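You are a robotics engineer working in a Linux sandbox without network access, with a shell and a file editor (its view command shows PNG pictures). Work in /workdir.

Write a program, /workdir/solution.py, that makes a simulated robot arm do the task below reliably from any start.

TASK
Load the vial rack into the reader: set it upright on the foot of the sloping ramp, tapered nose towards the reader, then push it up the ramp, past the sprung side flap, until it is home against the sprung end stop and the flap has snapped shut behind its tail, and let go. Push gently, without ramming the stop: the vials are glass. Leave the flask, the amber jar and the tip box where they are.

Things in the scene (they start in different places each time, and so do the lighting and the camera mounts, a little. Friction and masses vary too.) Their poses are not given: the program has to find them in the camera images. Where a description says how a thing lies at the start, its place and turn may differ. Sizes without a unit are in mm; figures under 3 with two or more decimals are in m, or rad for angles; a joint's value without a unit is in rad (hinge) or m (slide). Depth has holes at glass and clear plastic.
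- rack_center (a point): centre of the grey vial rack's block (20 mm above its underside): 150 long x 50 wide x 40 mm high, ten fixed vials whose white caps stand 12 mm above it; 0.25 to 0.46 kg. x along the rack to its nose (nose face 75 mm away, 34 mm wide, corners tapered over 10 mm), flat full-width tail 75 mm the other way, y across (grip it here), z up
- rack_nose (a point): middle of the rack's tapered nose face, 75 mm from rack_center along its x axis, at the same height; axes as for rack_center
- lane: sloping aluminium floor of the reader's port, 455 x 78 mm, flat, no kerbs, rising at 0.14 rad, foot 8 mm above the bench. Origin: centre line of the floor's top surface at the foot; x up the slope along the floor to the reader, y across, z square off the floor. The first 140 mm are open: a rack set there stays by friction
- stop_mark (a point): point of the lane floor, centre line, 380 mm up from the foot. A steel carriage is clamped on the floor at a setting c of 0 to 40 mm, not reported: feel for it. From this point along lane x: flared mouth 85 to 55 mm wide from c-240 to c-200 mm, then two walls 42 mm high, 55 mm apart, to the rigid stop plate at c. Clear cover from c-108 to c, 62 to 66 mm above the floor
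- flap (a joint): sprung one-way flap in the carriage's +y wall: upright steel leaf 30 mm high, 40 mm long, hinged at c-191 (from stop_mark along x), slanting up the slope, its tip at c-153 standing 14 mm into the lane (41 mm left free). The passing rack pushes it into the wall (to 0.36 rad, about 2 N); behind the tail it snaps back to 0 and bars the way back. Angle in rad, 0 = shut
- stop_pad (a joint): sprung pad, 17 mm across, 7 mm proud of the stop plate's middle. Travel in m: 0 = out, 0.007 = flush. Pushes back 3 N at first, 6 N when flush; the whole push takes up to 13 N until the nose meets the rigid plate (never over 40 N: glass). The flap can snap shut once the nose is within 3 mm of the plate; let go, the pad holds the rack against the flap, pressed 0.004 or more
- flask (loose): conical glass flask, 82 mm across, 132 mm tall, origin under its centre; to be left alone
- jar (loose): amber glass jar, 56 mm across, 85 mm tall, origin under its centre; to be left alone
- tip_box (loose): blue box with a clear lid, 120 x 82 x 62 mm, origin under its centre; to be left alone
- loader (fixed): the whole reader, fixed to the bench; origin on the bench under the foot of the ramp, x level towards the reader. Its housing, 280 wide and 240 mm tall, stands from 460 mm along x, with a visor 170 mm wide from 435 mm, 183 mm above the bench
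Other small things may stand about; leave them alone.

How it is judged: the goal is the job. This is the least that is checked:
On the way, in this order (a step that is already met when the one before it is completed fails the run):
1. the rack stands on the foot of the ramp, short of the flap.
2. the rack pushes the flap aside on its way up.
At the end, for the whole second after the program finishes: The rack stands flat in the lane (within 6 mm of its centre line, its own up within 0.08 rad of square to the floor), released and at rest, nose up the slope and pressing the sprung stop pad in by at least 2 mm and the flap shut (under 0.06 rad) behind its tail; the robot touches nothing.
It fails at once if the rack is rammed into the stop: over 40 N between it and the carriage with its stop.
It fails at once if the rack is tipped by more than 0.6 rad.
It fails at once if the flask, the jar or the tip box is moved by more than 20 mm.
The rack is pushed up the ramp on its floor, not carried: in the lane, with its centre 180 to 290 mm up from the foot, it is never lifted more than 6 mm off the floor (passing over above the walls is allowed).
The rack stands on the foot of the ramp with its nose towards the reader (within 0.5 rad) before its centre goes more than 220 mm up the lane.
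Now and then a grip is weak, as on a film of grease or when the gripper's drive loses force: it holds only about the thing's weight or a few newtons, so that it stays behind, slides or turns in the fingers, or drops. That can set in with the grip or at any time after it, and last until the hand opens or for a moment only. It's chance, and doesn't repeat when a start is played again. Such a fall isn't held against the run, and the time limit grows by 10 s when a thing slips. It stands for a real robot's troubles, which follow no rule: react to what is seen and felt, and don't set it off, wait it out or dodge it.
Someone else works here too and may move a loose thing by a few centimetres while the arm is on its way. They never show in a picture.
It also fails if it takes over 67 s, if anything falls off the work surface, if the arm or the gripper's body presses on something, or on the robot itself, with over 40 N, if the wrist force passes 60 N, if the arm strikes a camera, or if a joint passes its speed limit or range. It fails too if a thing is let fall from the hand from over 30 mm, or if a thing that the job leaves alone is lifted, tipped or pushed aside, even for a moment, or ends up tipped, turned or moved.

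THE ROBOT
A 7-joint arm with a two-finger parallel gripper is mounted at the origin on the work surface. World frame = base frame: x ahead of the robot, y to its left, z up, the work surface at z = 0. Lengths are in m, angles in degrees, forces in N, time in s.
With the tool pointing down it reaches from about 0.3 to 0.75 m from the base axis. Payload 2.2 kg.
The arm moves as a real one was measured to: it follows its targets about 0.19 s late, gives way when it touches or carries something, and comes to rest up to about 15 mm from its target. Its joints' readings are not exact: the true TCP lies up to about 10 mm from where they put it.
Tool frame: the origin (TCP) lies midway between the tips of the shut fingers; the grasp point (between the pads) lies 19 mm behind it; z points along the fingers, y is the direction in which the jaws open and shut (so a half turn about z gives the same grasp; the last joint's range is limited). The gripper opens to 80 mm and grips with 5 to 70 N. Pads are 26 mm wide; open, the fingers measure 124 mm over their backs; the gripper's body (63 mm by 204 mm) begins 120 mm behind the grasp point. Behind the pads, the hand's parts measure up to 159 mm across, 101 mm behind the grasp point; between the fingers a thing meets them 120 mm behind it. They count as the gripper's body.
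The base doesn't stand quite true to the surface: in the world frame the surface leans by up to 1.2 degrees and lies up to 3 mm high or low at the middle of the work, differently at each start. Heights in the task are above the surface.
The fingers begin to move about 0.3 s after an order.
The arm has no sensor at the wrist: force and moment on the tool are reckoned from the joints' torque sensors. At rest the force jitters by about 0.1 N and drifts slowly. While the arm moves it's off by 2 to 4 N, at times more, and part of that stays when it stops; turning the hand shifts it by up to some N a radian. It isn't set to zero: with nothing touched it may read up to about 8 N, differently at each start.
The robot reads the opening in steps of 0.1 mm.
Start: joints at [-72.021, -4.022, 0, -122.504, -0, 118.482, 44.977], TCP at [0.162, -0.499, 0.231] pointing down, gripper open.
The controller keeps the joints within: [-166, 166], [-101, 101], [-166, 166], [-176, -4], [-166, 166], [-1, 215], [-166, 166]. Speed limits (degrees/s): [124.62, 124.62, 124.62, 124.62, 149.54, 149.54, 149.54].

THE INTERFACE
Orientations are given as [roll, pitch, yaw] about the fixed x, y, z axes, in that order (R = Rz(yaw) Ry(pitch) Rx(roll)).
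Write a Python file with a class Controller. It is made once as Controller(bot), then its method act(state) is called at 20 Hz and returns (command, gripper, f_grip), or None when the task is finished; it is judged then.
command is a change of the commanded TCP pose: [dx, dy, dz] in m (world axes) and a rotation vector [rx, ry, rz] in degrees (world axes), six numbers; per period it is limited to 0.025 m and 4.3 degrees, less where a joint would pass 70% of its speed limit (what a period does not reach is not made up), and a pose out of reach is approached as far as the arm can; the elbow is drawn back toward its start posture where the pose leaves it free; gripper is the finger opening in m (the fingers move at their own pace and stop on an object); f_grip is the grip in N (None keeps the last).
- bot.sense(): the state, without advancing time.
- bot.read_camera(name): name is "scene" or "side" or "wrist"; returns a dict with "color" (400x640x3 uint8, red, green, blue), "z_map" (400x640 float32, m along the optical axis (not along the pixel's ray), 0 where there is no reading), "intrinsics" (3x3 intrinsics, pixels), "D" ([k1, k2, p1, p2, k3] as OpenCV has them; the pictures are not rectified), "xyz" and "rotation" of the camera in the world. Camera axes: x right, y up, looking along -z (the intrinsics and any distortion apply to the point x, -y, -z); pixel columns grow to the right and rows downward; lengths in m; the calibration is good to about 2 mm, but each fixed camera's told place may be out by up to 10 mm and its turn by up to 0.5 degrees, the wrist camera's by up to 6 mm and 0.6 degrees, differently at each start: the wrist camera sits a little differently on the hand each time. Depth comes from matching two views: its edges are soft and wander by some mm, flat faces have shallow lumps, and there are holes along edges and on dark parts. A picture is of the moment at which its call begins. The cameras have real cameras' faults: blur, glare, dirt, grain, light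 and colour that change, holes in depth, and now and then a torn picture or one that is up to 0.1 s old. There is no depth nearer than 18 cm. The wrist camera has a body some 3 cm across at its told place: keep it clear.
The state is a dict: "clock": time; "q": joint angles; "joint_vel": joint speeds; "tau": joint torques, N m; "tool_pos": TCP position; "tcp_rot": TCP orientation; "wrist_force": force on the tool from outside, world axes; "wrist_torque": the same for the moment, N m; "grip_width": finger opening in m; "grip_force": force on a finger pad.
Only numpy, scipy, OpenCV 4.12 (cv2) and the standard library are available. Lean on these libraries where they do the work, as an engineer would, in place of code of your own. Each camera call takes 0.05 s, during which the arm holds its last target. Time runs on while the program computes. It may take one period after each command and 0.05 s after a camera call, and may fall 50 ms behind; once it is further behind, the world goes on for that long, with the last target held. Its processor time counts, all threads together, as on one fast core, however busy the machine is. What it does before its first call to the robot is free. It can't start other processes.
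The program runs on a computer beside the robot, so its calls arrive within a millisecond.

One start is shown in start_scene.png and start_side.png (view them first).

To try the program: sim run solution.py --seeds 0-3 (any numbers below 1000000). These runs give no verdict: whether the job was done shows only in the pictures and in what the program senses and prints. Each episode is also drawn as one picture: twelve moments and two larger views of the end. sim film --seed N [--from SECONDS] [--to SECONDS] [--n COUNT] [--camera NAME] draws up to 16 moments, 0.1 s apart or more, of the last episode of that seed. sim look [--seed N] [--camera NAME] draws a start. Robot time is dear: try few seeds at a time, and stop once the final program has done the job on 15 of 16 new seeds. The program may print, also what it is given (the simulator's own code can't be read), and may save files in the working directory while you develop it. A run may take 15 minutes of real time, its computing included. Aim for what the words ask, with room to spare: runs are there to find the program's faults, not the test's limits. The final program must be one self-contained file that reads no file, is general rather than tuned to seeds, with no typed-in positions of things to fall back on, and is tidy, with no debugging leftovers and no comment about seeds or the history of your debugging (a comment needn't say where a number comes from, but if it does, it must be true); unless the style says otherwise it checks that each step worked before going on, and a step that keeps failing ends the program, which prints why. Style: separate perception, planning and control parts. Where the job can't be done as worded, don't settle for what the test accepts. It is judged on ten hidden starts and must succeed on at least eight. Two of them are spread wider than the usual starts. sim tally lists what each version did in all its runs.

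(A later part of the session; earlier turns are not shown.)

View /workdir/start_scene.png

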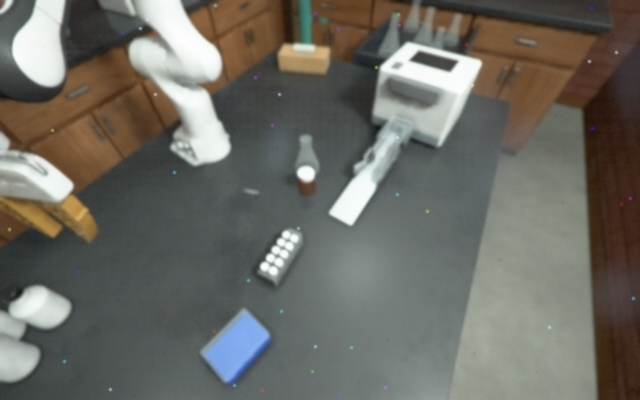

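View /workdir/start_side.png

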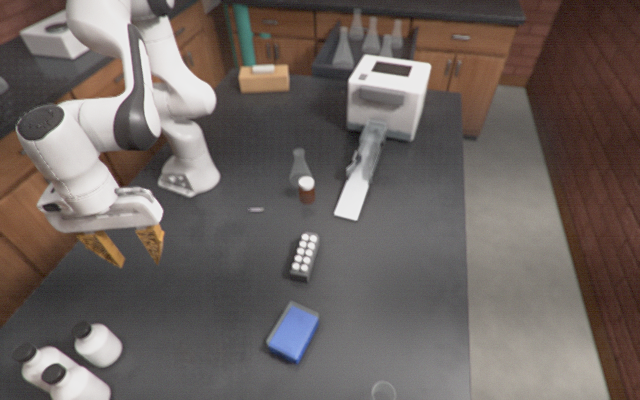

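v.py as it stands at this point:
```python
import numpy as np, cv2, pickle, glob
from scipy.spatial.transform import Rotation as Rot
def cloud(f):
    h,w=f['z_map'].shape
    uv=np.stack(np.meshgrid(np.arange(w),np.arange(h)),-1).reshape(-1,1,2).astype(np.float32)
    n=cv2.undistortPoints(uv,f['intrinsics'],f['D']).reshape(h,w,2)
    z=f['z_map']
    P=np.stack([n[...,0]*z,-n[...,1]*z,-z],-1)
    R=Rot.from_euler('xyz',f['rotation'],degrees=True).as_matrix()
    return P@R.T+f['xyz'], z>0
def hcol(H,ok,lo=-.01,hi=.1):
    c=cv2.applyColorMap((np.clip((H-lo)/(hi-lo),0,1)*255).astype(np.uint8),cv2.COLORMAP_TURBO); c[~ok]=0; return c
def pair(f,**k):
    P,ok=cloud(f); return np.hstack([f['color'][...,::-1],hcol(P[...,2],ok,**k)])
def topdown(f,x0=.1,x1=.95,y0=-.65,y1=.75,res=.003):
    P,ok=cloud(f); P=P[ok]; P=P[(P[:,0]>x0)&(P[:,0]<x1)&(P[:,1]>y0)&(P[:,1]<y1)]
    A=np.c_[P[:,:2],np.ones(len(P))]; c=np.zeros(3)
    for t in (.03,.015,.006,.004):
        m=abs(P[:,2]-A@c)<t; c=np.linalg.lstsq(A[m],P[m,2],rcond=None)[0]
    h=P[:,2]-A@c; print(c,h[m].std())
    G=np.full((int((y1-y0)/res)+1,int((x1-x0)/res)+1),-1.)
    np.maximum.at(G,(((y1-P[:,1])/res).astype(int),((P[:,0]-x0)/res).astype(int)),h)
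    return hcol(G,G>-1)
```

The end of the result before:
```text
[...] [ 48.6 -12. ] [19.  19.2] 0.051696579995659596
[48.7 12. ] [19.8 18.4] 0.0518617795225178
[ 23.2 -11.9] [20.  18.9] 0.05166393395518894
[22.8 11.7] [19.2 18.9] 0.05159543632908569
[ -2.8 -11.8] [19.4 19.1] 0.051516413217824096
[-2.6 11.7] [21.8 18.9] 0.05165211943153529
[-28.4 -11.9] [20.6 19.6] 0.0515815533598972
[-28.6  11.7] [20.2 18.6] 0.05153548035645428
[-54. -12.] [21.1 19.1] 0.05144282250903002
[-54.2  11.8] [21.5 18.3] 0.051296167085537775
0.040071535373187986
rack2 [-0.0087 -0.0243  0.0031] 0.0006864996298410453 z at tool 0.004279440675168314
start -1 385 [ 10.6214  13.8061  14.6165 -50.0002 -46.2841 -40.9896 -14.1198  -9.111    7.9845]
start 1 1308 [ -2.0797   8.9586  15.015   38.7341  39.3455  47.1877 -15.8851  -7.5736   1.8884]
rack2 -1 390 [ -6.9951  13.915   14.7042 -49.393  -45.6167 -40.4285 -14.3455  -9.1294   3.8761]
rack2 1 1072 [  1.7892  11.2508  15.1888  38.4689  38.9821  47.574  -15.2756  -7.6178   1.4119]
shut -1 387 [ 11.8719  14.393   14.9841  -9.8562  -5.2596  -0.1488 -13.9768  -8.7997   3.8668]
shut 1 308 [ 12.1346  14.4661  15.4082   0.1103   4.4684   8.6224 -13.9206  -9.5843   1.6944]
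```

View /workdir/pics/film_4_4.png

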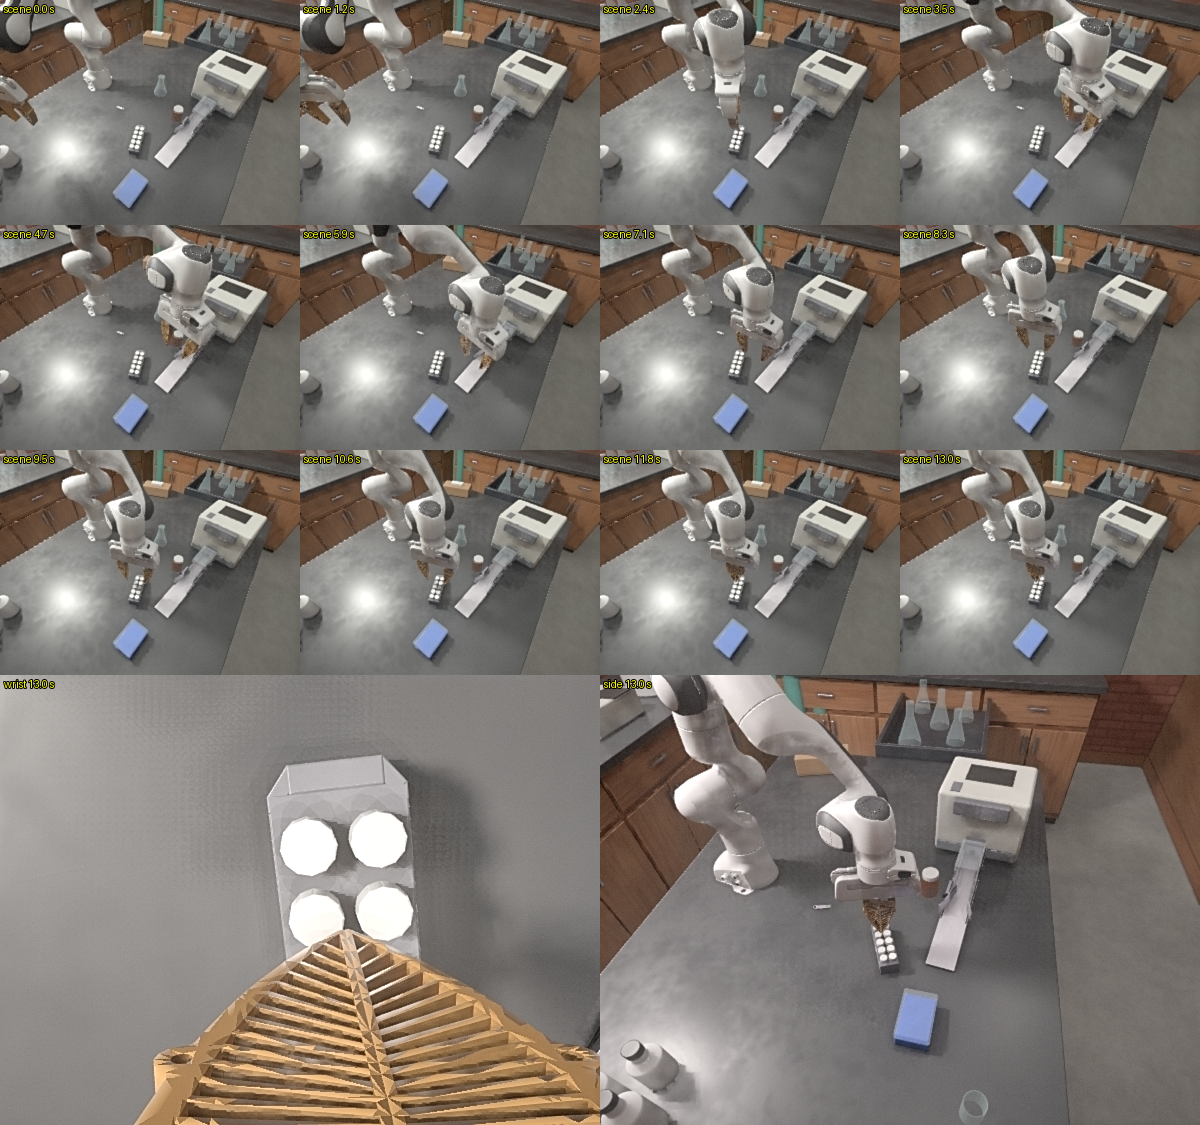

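```bash
cd /workdir; cat > solution.py <<'E'
"""Load the vial rack into the reader.

The fixed cameras find the ramp, the rack and the clutter roughly; the wrist camera then
measures ramp and rack closely.  The rack is carried low to the foot of the ramp, let go,
and pushed home with the shut fingers until the rigid stop is felt.

Parts: geometry, perception, planning, control, and the task that ties them together.
Units: metres, radians, newtons, seconds.
"""
from collections import deque
from dataclasses import dataclass
from itertools import product

import cv2
import numpy as np
from scipy import ndimage
from scipy.optimize import least_squares
from scipy.spatial.transform import Rotation

cv2.setNumThreads(1)

# ======================================================================================
# Geometry
# ======================================================================================

# Rack frame: origin under the block's centre, x to the nose.
RACK_HALF = np.array([0.075, 0.025])
DECK_Z, CAP_Z = 0.040, 0.052
NOSE_TAPER = np.array([0.010, 0.008])
CAP_RADIUS = 0.0095                      # cap size and layout measured with the wrist camera
CAP_XY = np.array([(-0.0028 + 0.0258 * i, y) for i in range(-2, 3) for y in (-0.012, 0.012)])

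# Lane frame: origin on the floor at the foot, x up the slope.  The carriage's places are
# those for setting 0.
SLOPE, FOOT_Z = 0.14, 0.008
LANE_LENGTH, LANE_HALF = 0.455, 0.039
MOUTH_X, THROAT_X, FLAP_TIP_X, STOP_X = 0.140, 0.180, 0.227, 0.380
MOUTH_HALF, THROAT_HALF, WALL_Z = 0.0425, 0.0275, 0.042
FLAP_TIP_Y, FLAP_Z = 0.0135, 0.030
MAX_SETTING = 0.040

FINGER_HALF = 0.013                      # half a finger's width along tool x
TALLEST_THING = 0.132
BENCH_LOW, BENCH_HIGH = np.array([0.15, -0.65]), np.array([0.90, 0.65])   # area searched
UP = np.array([0.0, 0.0, 1.0])


class StepFailed(Exception):
    """A step of the task did not work."""


@dataclass
class Frame:
    """A rigid frame: origin p and axes (the columns of R) in the world."""
    p: np.ndarray
    R: np.ndarray

    @staticmethod
    def standing(p, yaw, up=UP):
        """The frame at p with z along `up` and x, seen from above, heading `yaw`."""
        x = np.cross([-np.sin(yaw), np.cos(yaw), 0.0], up)
        x /= np.linalg.norm(x)
        return Frame(np.asarray(p, float), np.column_stack([x, np.cross(up, x), up]))

    @property
    def yaw(self):
        return np.arctan2(self.R[1, 0], self.R[0, 0])

    @property
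    def up(self):
        return self.R[:, 2]

    def local(self, points):
        return (points - self.p) @ self.R

    def world(self, points):
        return np.asarray(points) @ self.R.T + self.p

    def moved(self, x=0.0, y=0.0, z=0.0, yaw=0.0, pitch=0.0):
        """This frame shifted along its own axes, then turned about its own z and y."""
        turn = Rotation.from_euler("ZY", [yaw, pitch]).as_matrix()
        return Frame(self.world([x, y, z]), self.R @ turn)


@dataclass
class Plane:
    """A near-level plane z = a x + b y + c."""
    coef: np.ndarray

    @staticmethod
    def fit(points, bands):
        """Fit to the points near the median height, in ever narrower bands."""
        points = thinned(points, 6000)
        design = np.c_[points[:, :2], np.ones(len(points))]
        coef = np.array([0.0, 0.0, np.median(points[:, 2])])
        for band in bands:
            near = abs(points[:, 2] - design @ coef) < band
            coef = np.linalg.lstsq(design[near], points[near, 2], rcond=None)[0]
        return Plane(coef)

    def z(self, points):
        return points[..., :2] @ self.coef[:2] + self.coef[2]

    def frame(self, xy, yaw):
        normal = np.r_[-self.coef[:2], 1.0]
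        xy = np.asarray(xy, float)
        return Frame.standing(np.r_[xy, self.z(xy)], yaw, normal / np.linalg.norm(normal))


def thinned(points, count):
    return points[::max(1, len(points) // count)]


def wrapped(angle):
    return (angle + np.pi) % (2 * np.pi) - np.pi


def lattice(*axes):
    """Every combination of the given coordinates, one to a row."""
    return np.stack(np.meshgrid(*axes, indexing="ij"), -1).reshape(-1, len(axes))


def spread(reach, step):
    return np.arange(-round(reach / step), round(reach / step) + 1) * step


def within(points, low, high):
    n = len(low)
    return np.all((points[..., :n] > low) & (points[..., :n] < high), axis=-1)


def tool_rotation(state):
    return Rotation.from_euler("xyz", state["tcp_rot"], degrees=True)


# ======================================================================================
# Perception
# ======================================================================================

class View:
    """One camera picture, with its depth turned into world points."""
    _rays = {}

    def __init__(self, bot, name, shift=(0.0, 0.0, 0.0)):
        shot = bot.read_camera(name)
        self.colour, self.K, self.D = shot["color"], shot["intrinsics"], shot["D"]
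        self.depth = shot["z_map"]
        self.valid = self.depth > 0
        axes = Rotation.from_euler("xyz", shot["rotation"], degrees=True).as_matrix()
        self.camera = Frame(shot["xyz"] + shift, axes * [1, -1, -1])
        if name not in self._rays:
            rows, cols = self.depth.shape
            pixels = lattice(np.arange(rows), np.arange(cols))[:, None, ::-1].astype(np.float32)
            rays = cv2.undistortPoints(pixels, self.K, self.D).reshape(rows, cols, 2)
            self._rays[name] = np.dstack([rays, np.ones((rows, cols), np.float32)])
        self.rays = self._rays[name]

    def cloud(self):
        """The world point of every pixel."""
        return self.camera.world(self.rays * self.depth[..., None])

    def points(self):
        return self.cloud()[self.valid]

    def pixels(self, points):
        """Column and row at which world points appear."""
        zero = np.zeros(3)
        uv = cv2.projectPoints(self.camera.local(points), zero, zero, self.K, self.D)[0]
        return np.rint(uv[:, 0]).astype(int)


class HeightMap:
    """Greatest height in each cell of a grid, for matching shapes against.

    A shape is a list of probes (x, y, height expected there, tolerance).
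    """
    UNSEEN = -1.0

    def __init__(self, points, low, high, cell, unseen_score):
        self.low, self.cell, self.unseen_score = np.asarray(low) - cell, cell, unseen_score
        shape = np.ceil((np.asarray(high) - self.low) / cell).astype(int) + 2
        points = points[within(points, low, high)]
        index = ((points[:, :2] - self.low) / cell).astype(int)
        self.heights = np.full(shape, self.UNSEEN, np.float32)
        np.maximum.at(self.heights.ravel(), index[:, 0] * shape[1] + index[:, 1],
                      points[:, 2].astype(np.float32))

    def cells_between(self, low, high):
        index = np.argwhere((self.heights > low) & (self.heights < high))
        return self.low + (index + 0.5) * self.cell

    def match(self, probes, places, yaws):
        """The best (score, xy, yaw) of a shape among the given places and turns."""
        best = (0.0, np.zeros(2), 0.0)
        if len(places) == 0:
            return best
        places32 = ((places - self.low) / self.cell - 0.5).astype(np.float32)
        expected, tolerance = probes[:, 2:].astype(np.float32).T
        for yaw in yaws:
            c, s = np.cos(yaw), np.sin(yaw)
            arms = (probes[:, :2] @ [[c, s], [-s, c]] / self.cell).astype(np.float32)
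            seen = cv2.remap(self.heights, places32[:, 1:] + arms[:, 1], places32[:, :1] + arms[:, 0],
                             cv2.INTER_NEAREST, borderValue=self.UNSEEN)
            fit = np.maximum(0, 1 - ((seen - expected) / tolerance) ** 2)
            scores = np.where(seen == self.UNSEEN, np.float32(self.unseen_score), fit).mean(axis=1)
            k = scores.argmax()
            if scores[k] > best[0]:
                best = (float(scores[k]), places[k], yaw)
        return best

    def search(self, probes, xy, yaw, stages):
        """Match ever more finely round a guess; a stage is (x reach, y reach, step, turn, step)."""
        for reach_x, reach_y, step, turn, turn_step in stages:
            places = xy + lattice(spread(reach_x, step), spread(reach_y, step))
            score, xy, yaw = self.match(probes, places, yaw + np.radians(spread(turn, turn_step)))
        return score, xy, yaw


def probes_at(xy, height, tolerance):
    xy = np.asarray(xy)
    return np.column_stack([xy, np.broadcast_to(height, len(xy)), np.broadcast_to(tolerance, len(xy))])


def camera_offset(view, state):
    """How far, in tool axes, the wrist camera misplaces the open fingers' tips."""
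    tool = Frame(state["tool_pos"], tool_rotation(state).as_matrix())
    cloud = tool.local(view.cloud())
    face_y = state["grip_width"] / 2
    finger = view.valid & within(cloud, (-0.03, face_y - 0.012, -0.04), (0.03, face_y + 0.02, 0.012))
    tip = cloud[ndimage.binary_opening(finger)]
    if len(tip) < 100:
        return None
    inner_y = np.percentile(tip[:, 1], 30)
    face = tip[abs(tip[:, 1] - inner_y) < 0.001]
    offset = [np.percentile(tip[:, 0], 95) - FINGER_HALF, np.median(face[:, 1]) - face_y,
              np.percentile(face[:, 2], 98)]
    return np.clip(offset, -0.008, 0.008)


def fit_bench(points):
    points = points[within(points, (*BENCH_LOW, -0.04), (*BENCH_HIGH, 0.04))]
    if len(points) < 2000:
        raise StepFailed("the bench is not in view")
    return Plane.fit(points, (0.02, 0.01, 0.005, 0.003))


@dataclass
class Site:
    """The fixed things as measured: bench, lane and the carriage's setting."""
    bench: Plane
    lane: Frame
    setting: float = 0.0

    def relief(self, points):
        """Height of points above what carries them, the lane floor or the bench."""
        local = self.lane.local(points)
        over_lane = within(local, (0.0, -LANE_HALF), (LANE_LENGTH, LANE_HALF))
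        return np.where(over_lane, local[..., 2], points[..., 2] - self.bench.z(points))


def find_lane(points):
    """Rough site from a fixed camera: the open ramp with bare bench on three sides."""
    bench = fit_bench(points)
    levelled = np.c_[points[:, :2], points[:, 2] - bench.z(points)]
    grid = HeightMap(levelled[levelled[:, 2] < 0.1], BENCH_LOW, BENCH_HIGH, 0.005, 0.3)
    middle = 0.07
    along = np.linspace(0.005, 0.125, 9)
    floor = np.r_[lattice(along, [-0.032, 0, 0.032]), lattice(np.linspace(0.14, 0.24, 6), [0])]
    around = np.r_[lattice(along, [-0.047, 0.047]), lattice([-0.008], spread(0.03, 0.015))]
    probes = np.r_[probes_at(floor, FOOT_Z + np.tan(SLOPE) * floor[:, 0], 0.007),
                   probes_at(around, 0.0, 0.007)] - [middle, 0, 0, 0]
    height = FOOT_Z + np.tan(SLOPE) * middle
    places = thinned(grid.cells_between(height - 0.003, height + 0.003), 1500)
    _, xy, yaw = grid.match(probes, places, np.radians(np.arange(0, 360, 4)))
    score, xy, yaw = grid.search(probes, xy, yaw, [(0.014, 0.014, 0.002, 5, 1)])
    if score < 0.6:
        return None
    return Site(bench, bench.frame(xy, yaw).moved(x=-middle, z=FOOT_Z, pitch=-SLOPE))


def measure_lane(points, rough):
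    """Close site from the wrist camera: the floor's plane and edges, then the mouth's walls."""
    local = rough.lane.local(points)
    floor = local[within(local, (0.03, -0.018, -0.025), (0.17, 0.018, 0.025))]
    if len(floor) < 1000:
        return None
    on_floor = Plane.fit(floor, (0.01, 0.004, 0.002)).frame((0, 0), 0.0)
    lane = Frame(rough.lane.world(on_floor.p), rough.lane.R @ on_floor.R)

    grid = HeightMap(lane.local(points), (-0.05, -0.09), (0.28, 0.09), 0.001, 0.6)
    along, across, inset = np.linspace(0.01, 0.125, 16), spread(0.03, 0.006), np.array([0.001, 0.003, 0.007])
    inside = np.r_[lattice(along, np.r_[LANE_HALF - inset, inset - LANE_HALF]), lattice(inset, across)]
    outside = np.r_[lattice(along, np.r_[LANE_HALF + inset, -inset - LANE_HALF]), lattice(-inset, across)]
    probes = np.r_[probes_at(inside, 0.0, 0.004),
                   probes_at(outside, -FOOT_Z - np.tan(SLOPE) * outside[:, 0], 0.006)]
    score, xy, yaw = grid.search(probes, np.zeros(2), 0.0,
                                 [(0.03, 0.024, 0.002, 6, 1), (0.003, 0.003, 0.0005, 1.2, 0.15)])
    lane = lane.moved(*xy, yaw=yaw)

    grid = HeightMap(lane.local(points), (0.1, -0.07), (0.28, 0.07), 0.001, 0.3)
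    flare = np.linspace((MOUTH_X + 0.002, MOUTH_HALF + 0.0014), (THROAT_X, THROAT_HALF + 0.002), 20)
    probes = probes_at(np.r_[flare, flare * [1, -1]], WALL_Z, 0.008)
    settings = lattice(np.arange(-0.005, MAX_SETTING + 0.005, 0.0005), [0.0])
    fits = np.array([grid.match(probes, place[None], [0.0])[0] for place in settings])
    if score < 0.7 or fits.max() < 0.5:
        return None
    return Site(fit_bench(points), lane, settings[fits > fits.max() - 0.1, 0].mean())


def find_rack(points, site):
    """Rough (xy, yaw) of the rack, either end first: a bar of its size standing free."""
    levelled = np.c_[points[:, :2], site.relief(points)]
    grid = HeightMap(levelled[levelled[:, 2] < 0.1], BENCH_LOW, BENCH_HIGH, 0.005, 0.3)
    along, across = np.linspace(-0.065, 0.065, 11), [-0.016, 0, 0.016]
    around = np.r_[lattice(along, [-0.036, 0.036]), lattice([-0.086, 0.086], across)]
    probes = np.r_[probes_at(lattice(along, across), 0.05, 0.03), probes_at(around, 0.0, 0.02)]
    places = thinned(grid.cells_between(0.036, 0.075), 1500)
    score, xy, yaw = grid.match(probes, places, np.radians(np.arange(0, 180, 4)))
    return (xy, yaw) if score > 0.6 else None


def rack_probes():
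    """The rack seen from above: caps, deck, tapered nose, and the drop all round."""
    xy = lattice(spread(0.081, 0.003), spread(0.030, 0.003) + 0.0005)
    taper = np.clip((xy[:, 0] - RACK_HALF[0] + NOSE_TAPER[0]) / NOSE_TAPER[0], 0, 1) * NOSE_TAPER[1]
    on_deck = (abs(xy[:, 0]) < RACK_HALF[0]) & (abs(xy[:, 1]) < RACK_HALF[1] - taper)
    on_cap = np.linalg.norm(xy[:, None] - CAP_XY, axis=2).min(axis=1) < CAP_RADIUS
    return probes_at(xy, np.select([on_cap, on_deck], [CAP_Z, DECK_Z], DECK_Z - 0.012), 0.007)


def measure_rack(points, site):
    """The rack's frame from the wrist camera, or None if it or its nose is not plain to see."""
    rough = find_rack(thinned(points, 40000), site)
    if rough is None:
        return None
    guess = site.bench.frame(*rough)
    local = guess.local(points)
    top = local[within(local, (-0.06, -0.02), (0.06, 0.02)) & (site.relief(points) > 0.025)]
    if len(top) < 1000:
        return None
    grid = HeightMap(top, (-0.06, -0.02), (0.06, 0.02), 0.002, 0.0)
    envelope = ndimage.maximum_filter(grid.heights, 9)
    caps = np.c_[grid.cells_between(0, 1), envelope[grid.heights > 0]]
    start = Plane.fit(caps, (0.03, 0.008, 0.004)).coef - [0, 0, CAP_Z]
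    top = thinned(top, 800)

    def off_deck_or_caps(coef):
        height = top[:, 2] - Plane(coef).z(top)
        return height - np.where(height > (DECK_Z + CAP_Z) / 2, CAP_Z, DECK_Z)

    coef = least_squares(off_deck_or_caps, start, loss="cauchy", f_scale=0.001, x_scale=[1, 1, 0.05]).x
    deck = Plane(coef + [0, 0, DECK_Z]).frame((0, 0), 0.0).moved(z=-DECK_Z)
    guess = Frame(guess.world(deck.p), guess.R @ deck.R)

    local = guess.local(points)
    local[:, 2] = np.maximum(local[:, 2], DECK_Z - 0.012)
    grid = HeightMap(local, (-0.11, -0.06), (0.11, 0.06), 0.001, 0.6)
    probes = rack_probes()
    fits = []
    for end in (0.0, np.pi):
        _, xy, yaw = grid.search(probes[::2], np.zeros(2), end, [(0.021, 0.009, 0.003, 6, 2)])
        fits.append(grid.search(probes, xy, yaw, [(0.002, 0.002, 0.0005, 1.6, 0.4)]))
    (other, *_), (score, xy, yaw) = sorted(fits, key=lambda fit: fit[0])
    DEBUG("rack fit", score, other)
    if score < 0.7 or score - other < 0.005:
        return None
    return guess.moved(*xy, yaw=yaw)

def DEBUG(*a): print(*a)
E
cat > t.py <<'E'
from solution import *
import pickle,glob,time
from v import hcol
np.set_printoptions(precision=4,suppress=True,linewidth=150)
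class B:
    def __init__(s,d): s.d=d
    def read_camera(s,n): return s.d[n][0]
ims=[]
for g in sorted(glob.glob('d/p1*')):
    d=pickle.load(open(g,'rb'))
    for k in ('start','lane','rack2'): print('off',camera_offset(View(B(d[k]),'wrist'),d[k]['st']))
    for n in ('scene','side'):
        t=time.time();P=View(B(d['start']),n).points(); s=find_lane(P); print(n,s.lane.p,np.degrees(s.lane.yaw),find_rack(P,s),time.time()-t)
    for k in ('lane2','lane'):
        t=time.time();P=View(B(d[k]),'wrist').points(); S=measure_lane(P,s); print(k,S.lane.p,np.degrees(S.lane.yaw),S.setting,np.arccos(S.lane.up@S.bench.frame((0,0),0).up),S.lane.p[2]-S.bench.z(S.lane.p),time.time()-t)
    G=HeightMap(S.lane.local(P),(-.03,-.07),(.25,.07),.001,0).heights
    im=cv2.resize(hcol(G,G>-1,-.04,.06),None,fx=3,fy=3,interpolation=0)
    f=lambda x,y:(int((y+.071)*3000),int((x+.031)*3000))
    for sg in (1,-1):
        cv2.polylines(im,[np.array([f(.14+S.setting,sg*.0425),f(.18+S.setting,sg*.0275),f(.25,sg*.0275)]),np.array([f(0,0),f(0,sg*.039),f(.13,sg*.039)])],False,(255,255,255))
    ims.append(im)
    for k in ('rack','rack2','shut'):
        t=time.time();P=View(B(d[k]),'wrist').points(); r=measure_rack(P,S); print(k,r and (r.p,np.degrees(r.yaw),r.up,S.relief(r.p)),time.time()-t)
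cv2.imwrite('m.png',np.hstack(ims))
E
python3 t.py
```

View /workdir/m.png

```text
off [ 0.0039  0.0005 -0.0006]
off [ 0.0039  0.0004 -0.0007]
off [ 0.004   0.0005 -0.0006]
scene [ 0.6219 -0.2405  0.0044] 86.9669180158998 (array([ 0.4275, -0.1975]), np.float64(1.117010721276371)) 0.17512893676757812
side [ 0.622  -0.2396  0.0069] 88.01075487912343 (array([ 0.4225, -0.1925]), np.float64(1.117010721276371)) 0.17129731178283691
lane2 [ 0.626  -0.2416  0.0089] 84.82905529673364 0.004249999999999992 0.1395363229629563 0.007846253042575923 0.12835144996643066
lane [ 0.6269 -0.2427  0.0092] 85.88921266933805 0.0024999999999999935 0.13997208324134924 0.007901783689900655 0.09709692001342773
rack fit 0.8048837780952454 0.7598940134048462
rack (array([ 0.4258, -0.2023, -0.0008]), np.float64(63.200454135969984), array([-0.0033, -0.0002,  1.    ]), array(-0.0004)) 0.09436726570129395
rack fit 0.7852901816368103 0.7511389255523682
rack2 (array([ 0.4268, -0.2001, -0.0009]), np.float64(63.2019152951742), array([-0.0025, -0.003 ,  1.    ]), array(-0.0005)) 0.10740327835083008
rack fit 0.6894044280052185 0.6662321090698242
shut None 0.10228323936462402
off [ 0.0019 -0.001   0.0013]
off [ 0.0019 -0.0011  0.0016]
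off [ 0.0021 -0.0011  0.0011]
scene [ 0.6333 -0.2581  0.0146] 83.85911219448374 (array([ 0.4775, -0.2225]), np.float64(1.9547687622336491)) 0.13650250434875488
side [ 0.6349 -0.2568  0.0065] 81.86934848449486 (array([ 0.4775, -0.2275]), np.float64(1.9547687622336491)) 0.12061357498168945
lane2 [ 0.6432 -0.2595  0.0136] 82.79748627354408 0.022499999999999975 0.14011219110739062 0.007999622475332696 0.12270760536193848
lane [ 0.6411 -0.2638  0.0138] 81.79275623119919 0.02524999999999997 0.13975245469519118 0.007696708571272869 0.11866474151611328
rack fit 0.8160960674285889 0.7789231538772583
rack (array([ 0.4854, -0.2317,  0.0047]), np.float64(113.19818674514559), array([0.0081, 0.0255, 0.9996]), array(-0.0016)) 0.1148214340209961
rack fit 0.7738102674484253 0.7431227564811707
rack2 (array([ 0.4855, -0.2304,  0.0044]), np.float64(112.7971016457662), array([0.012 , 0.0267, 0.9996]), array(-0.0019)) 0.11084914207458496
rack fit 0.6957395672798157 0.6545044183731079
shut None 0.10580992698669434
```

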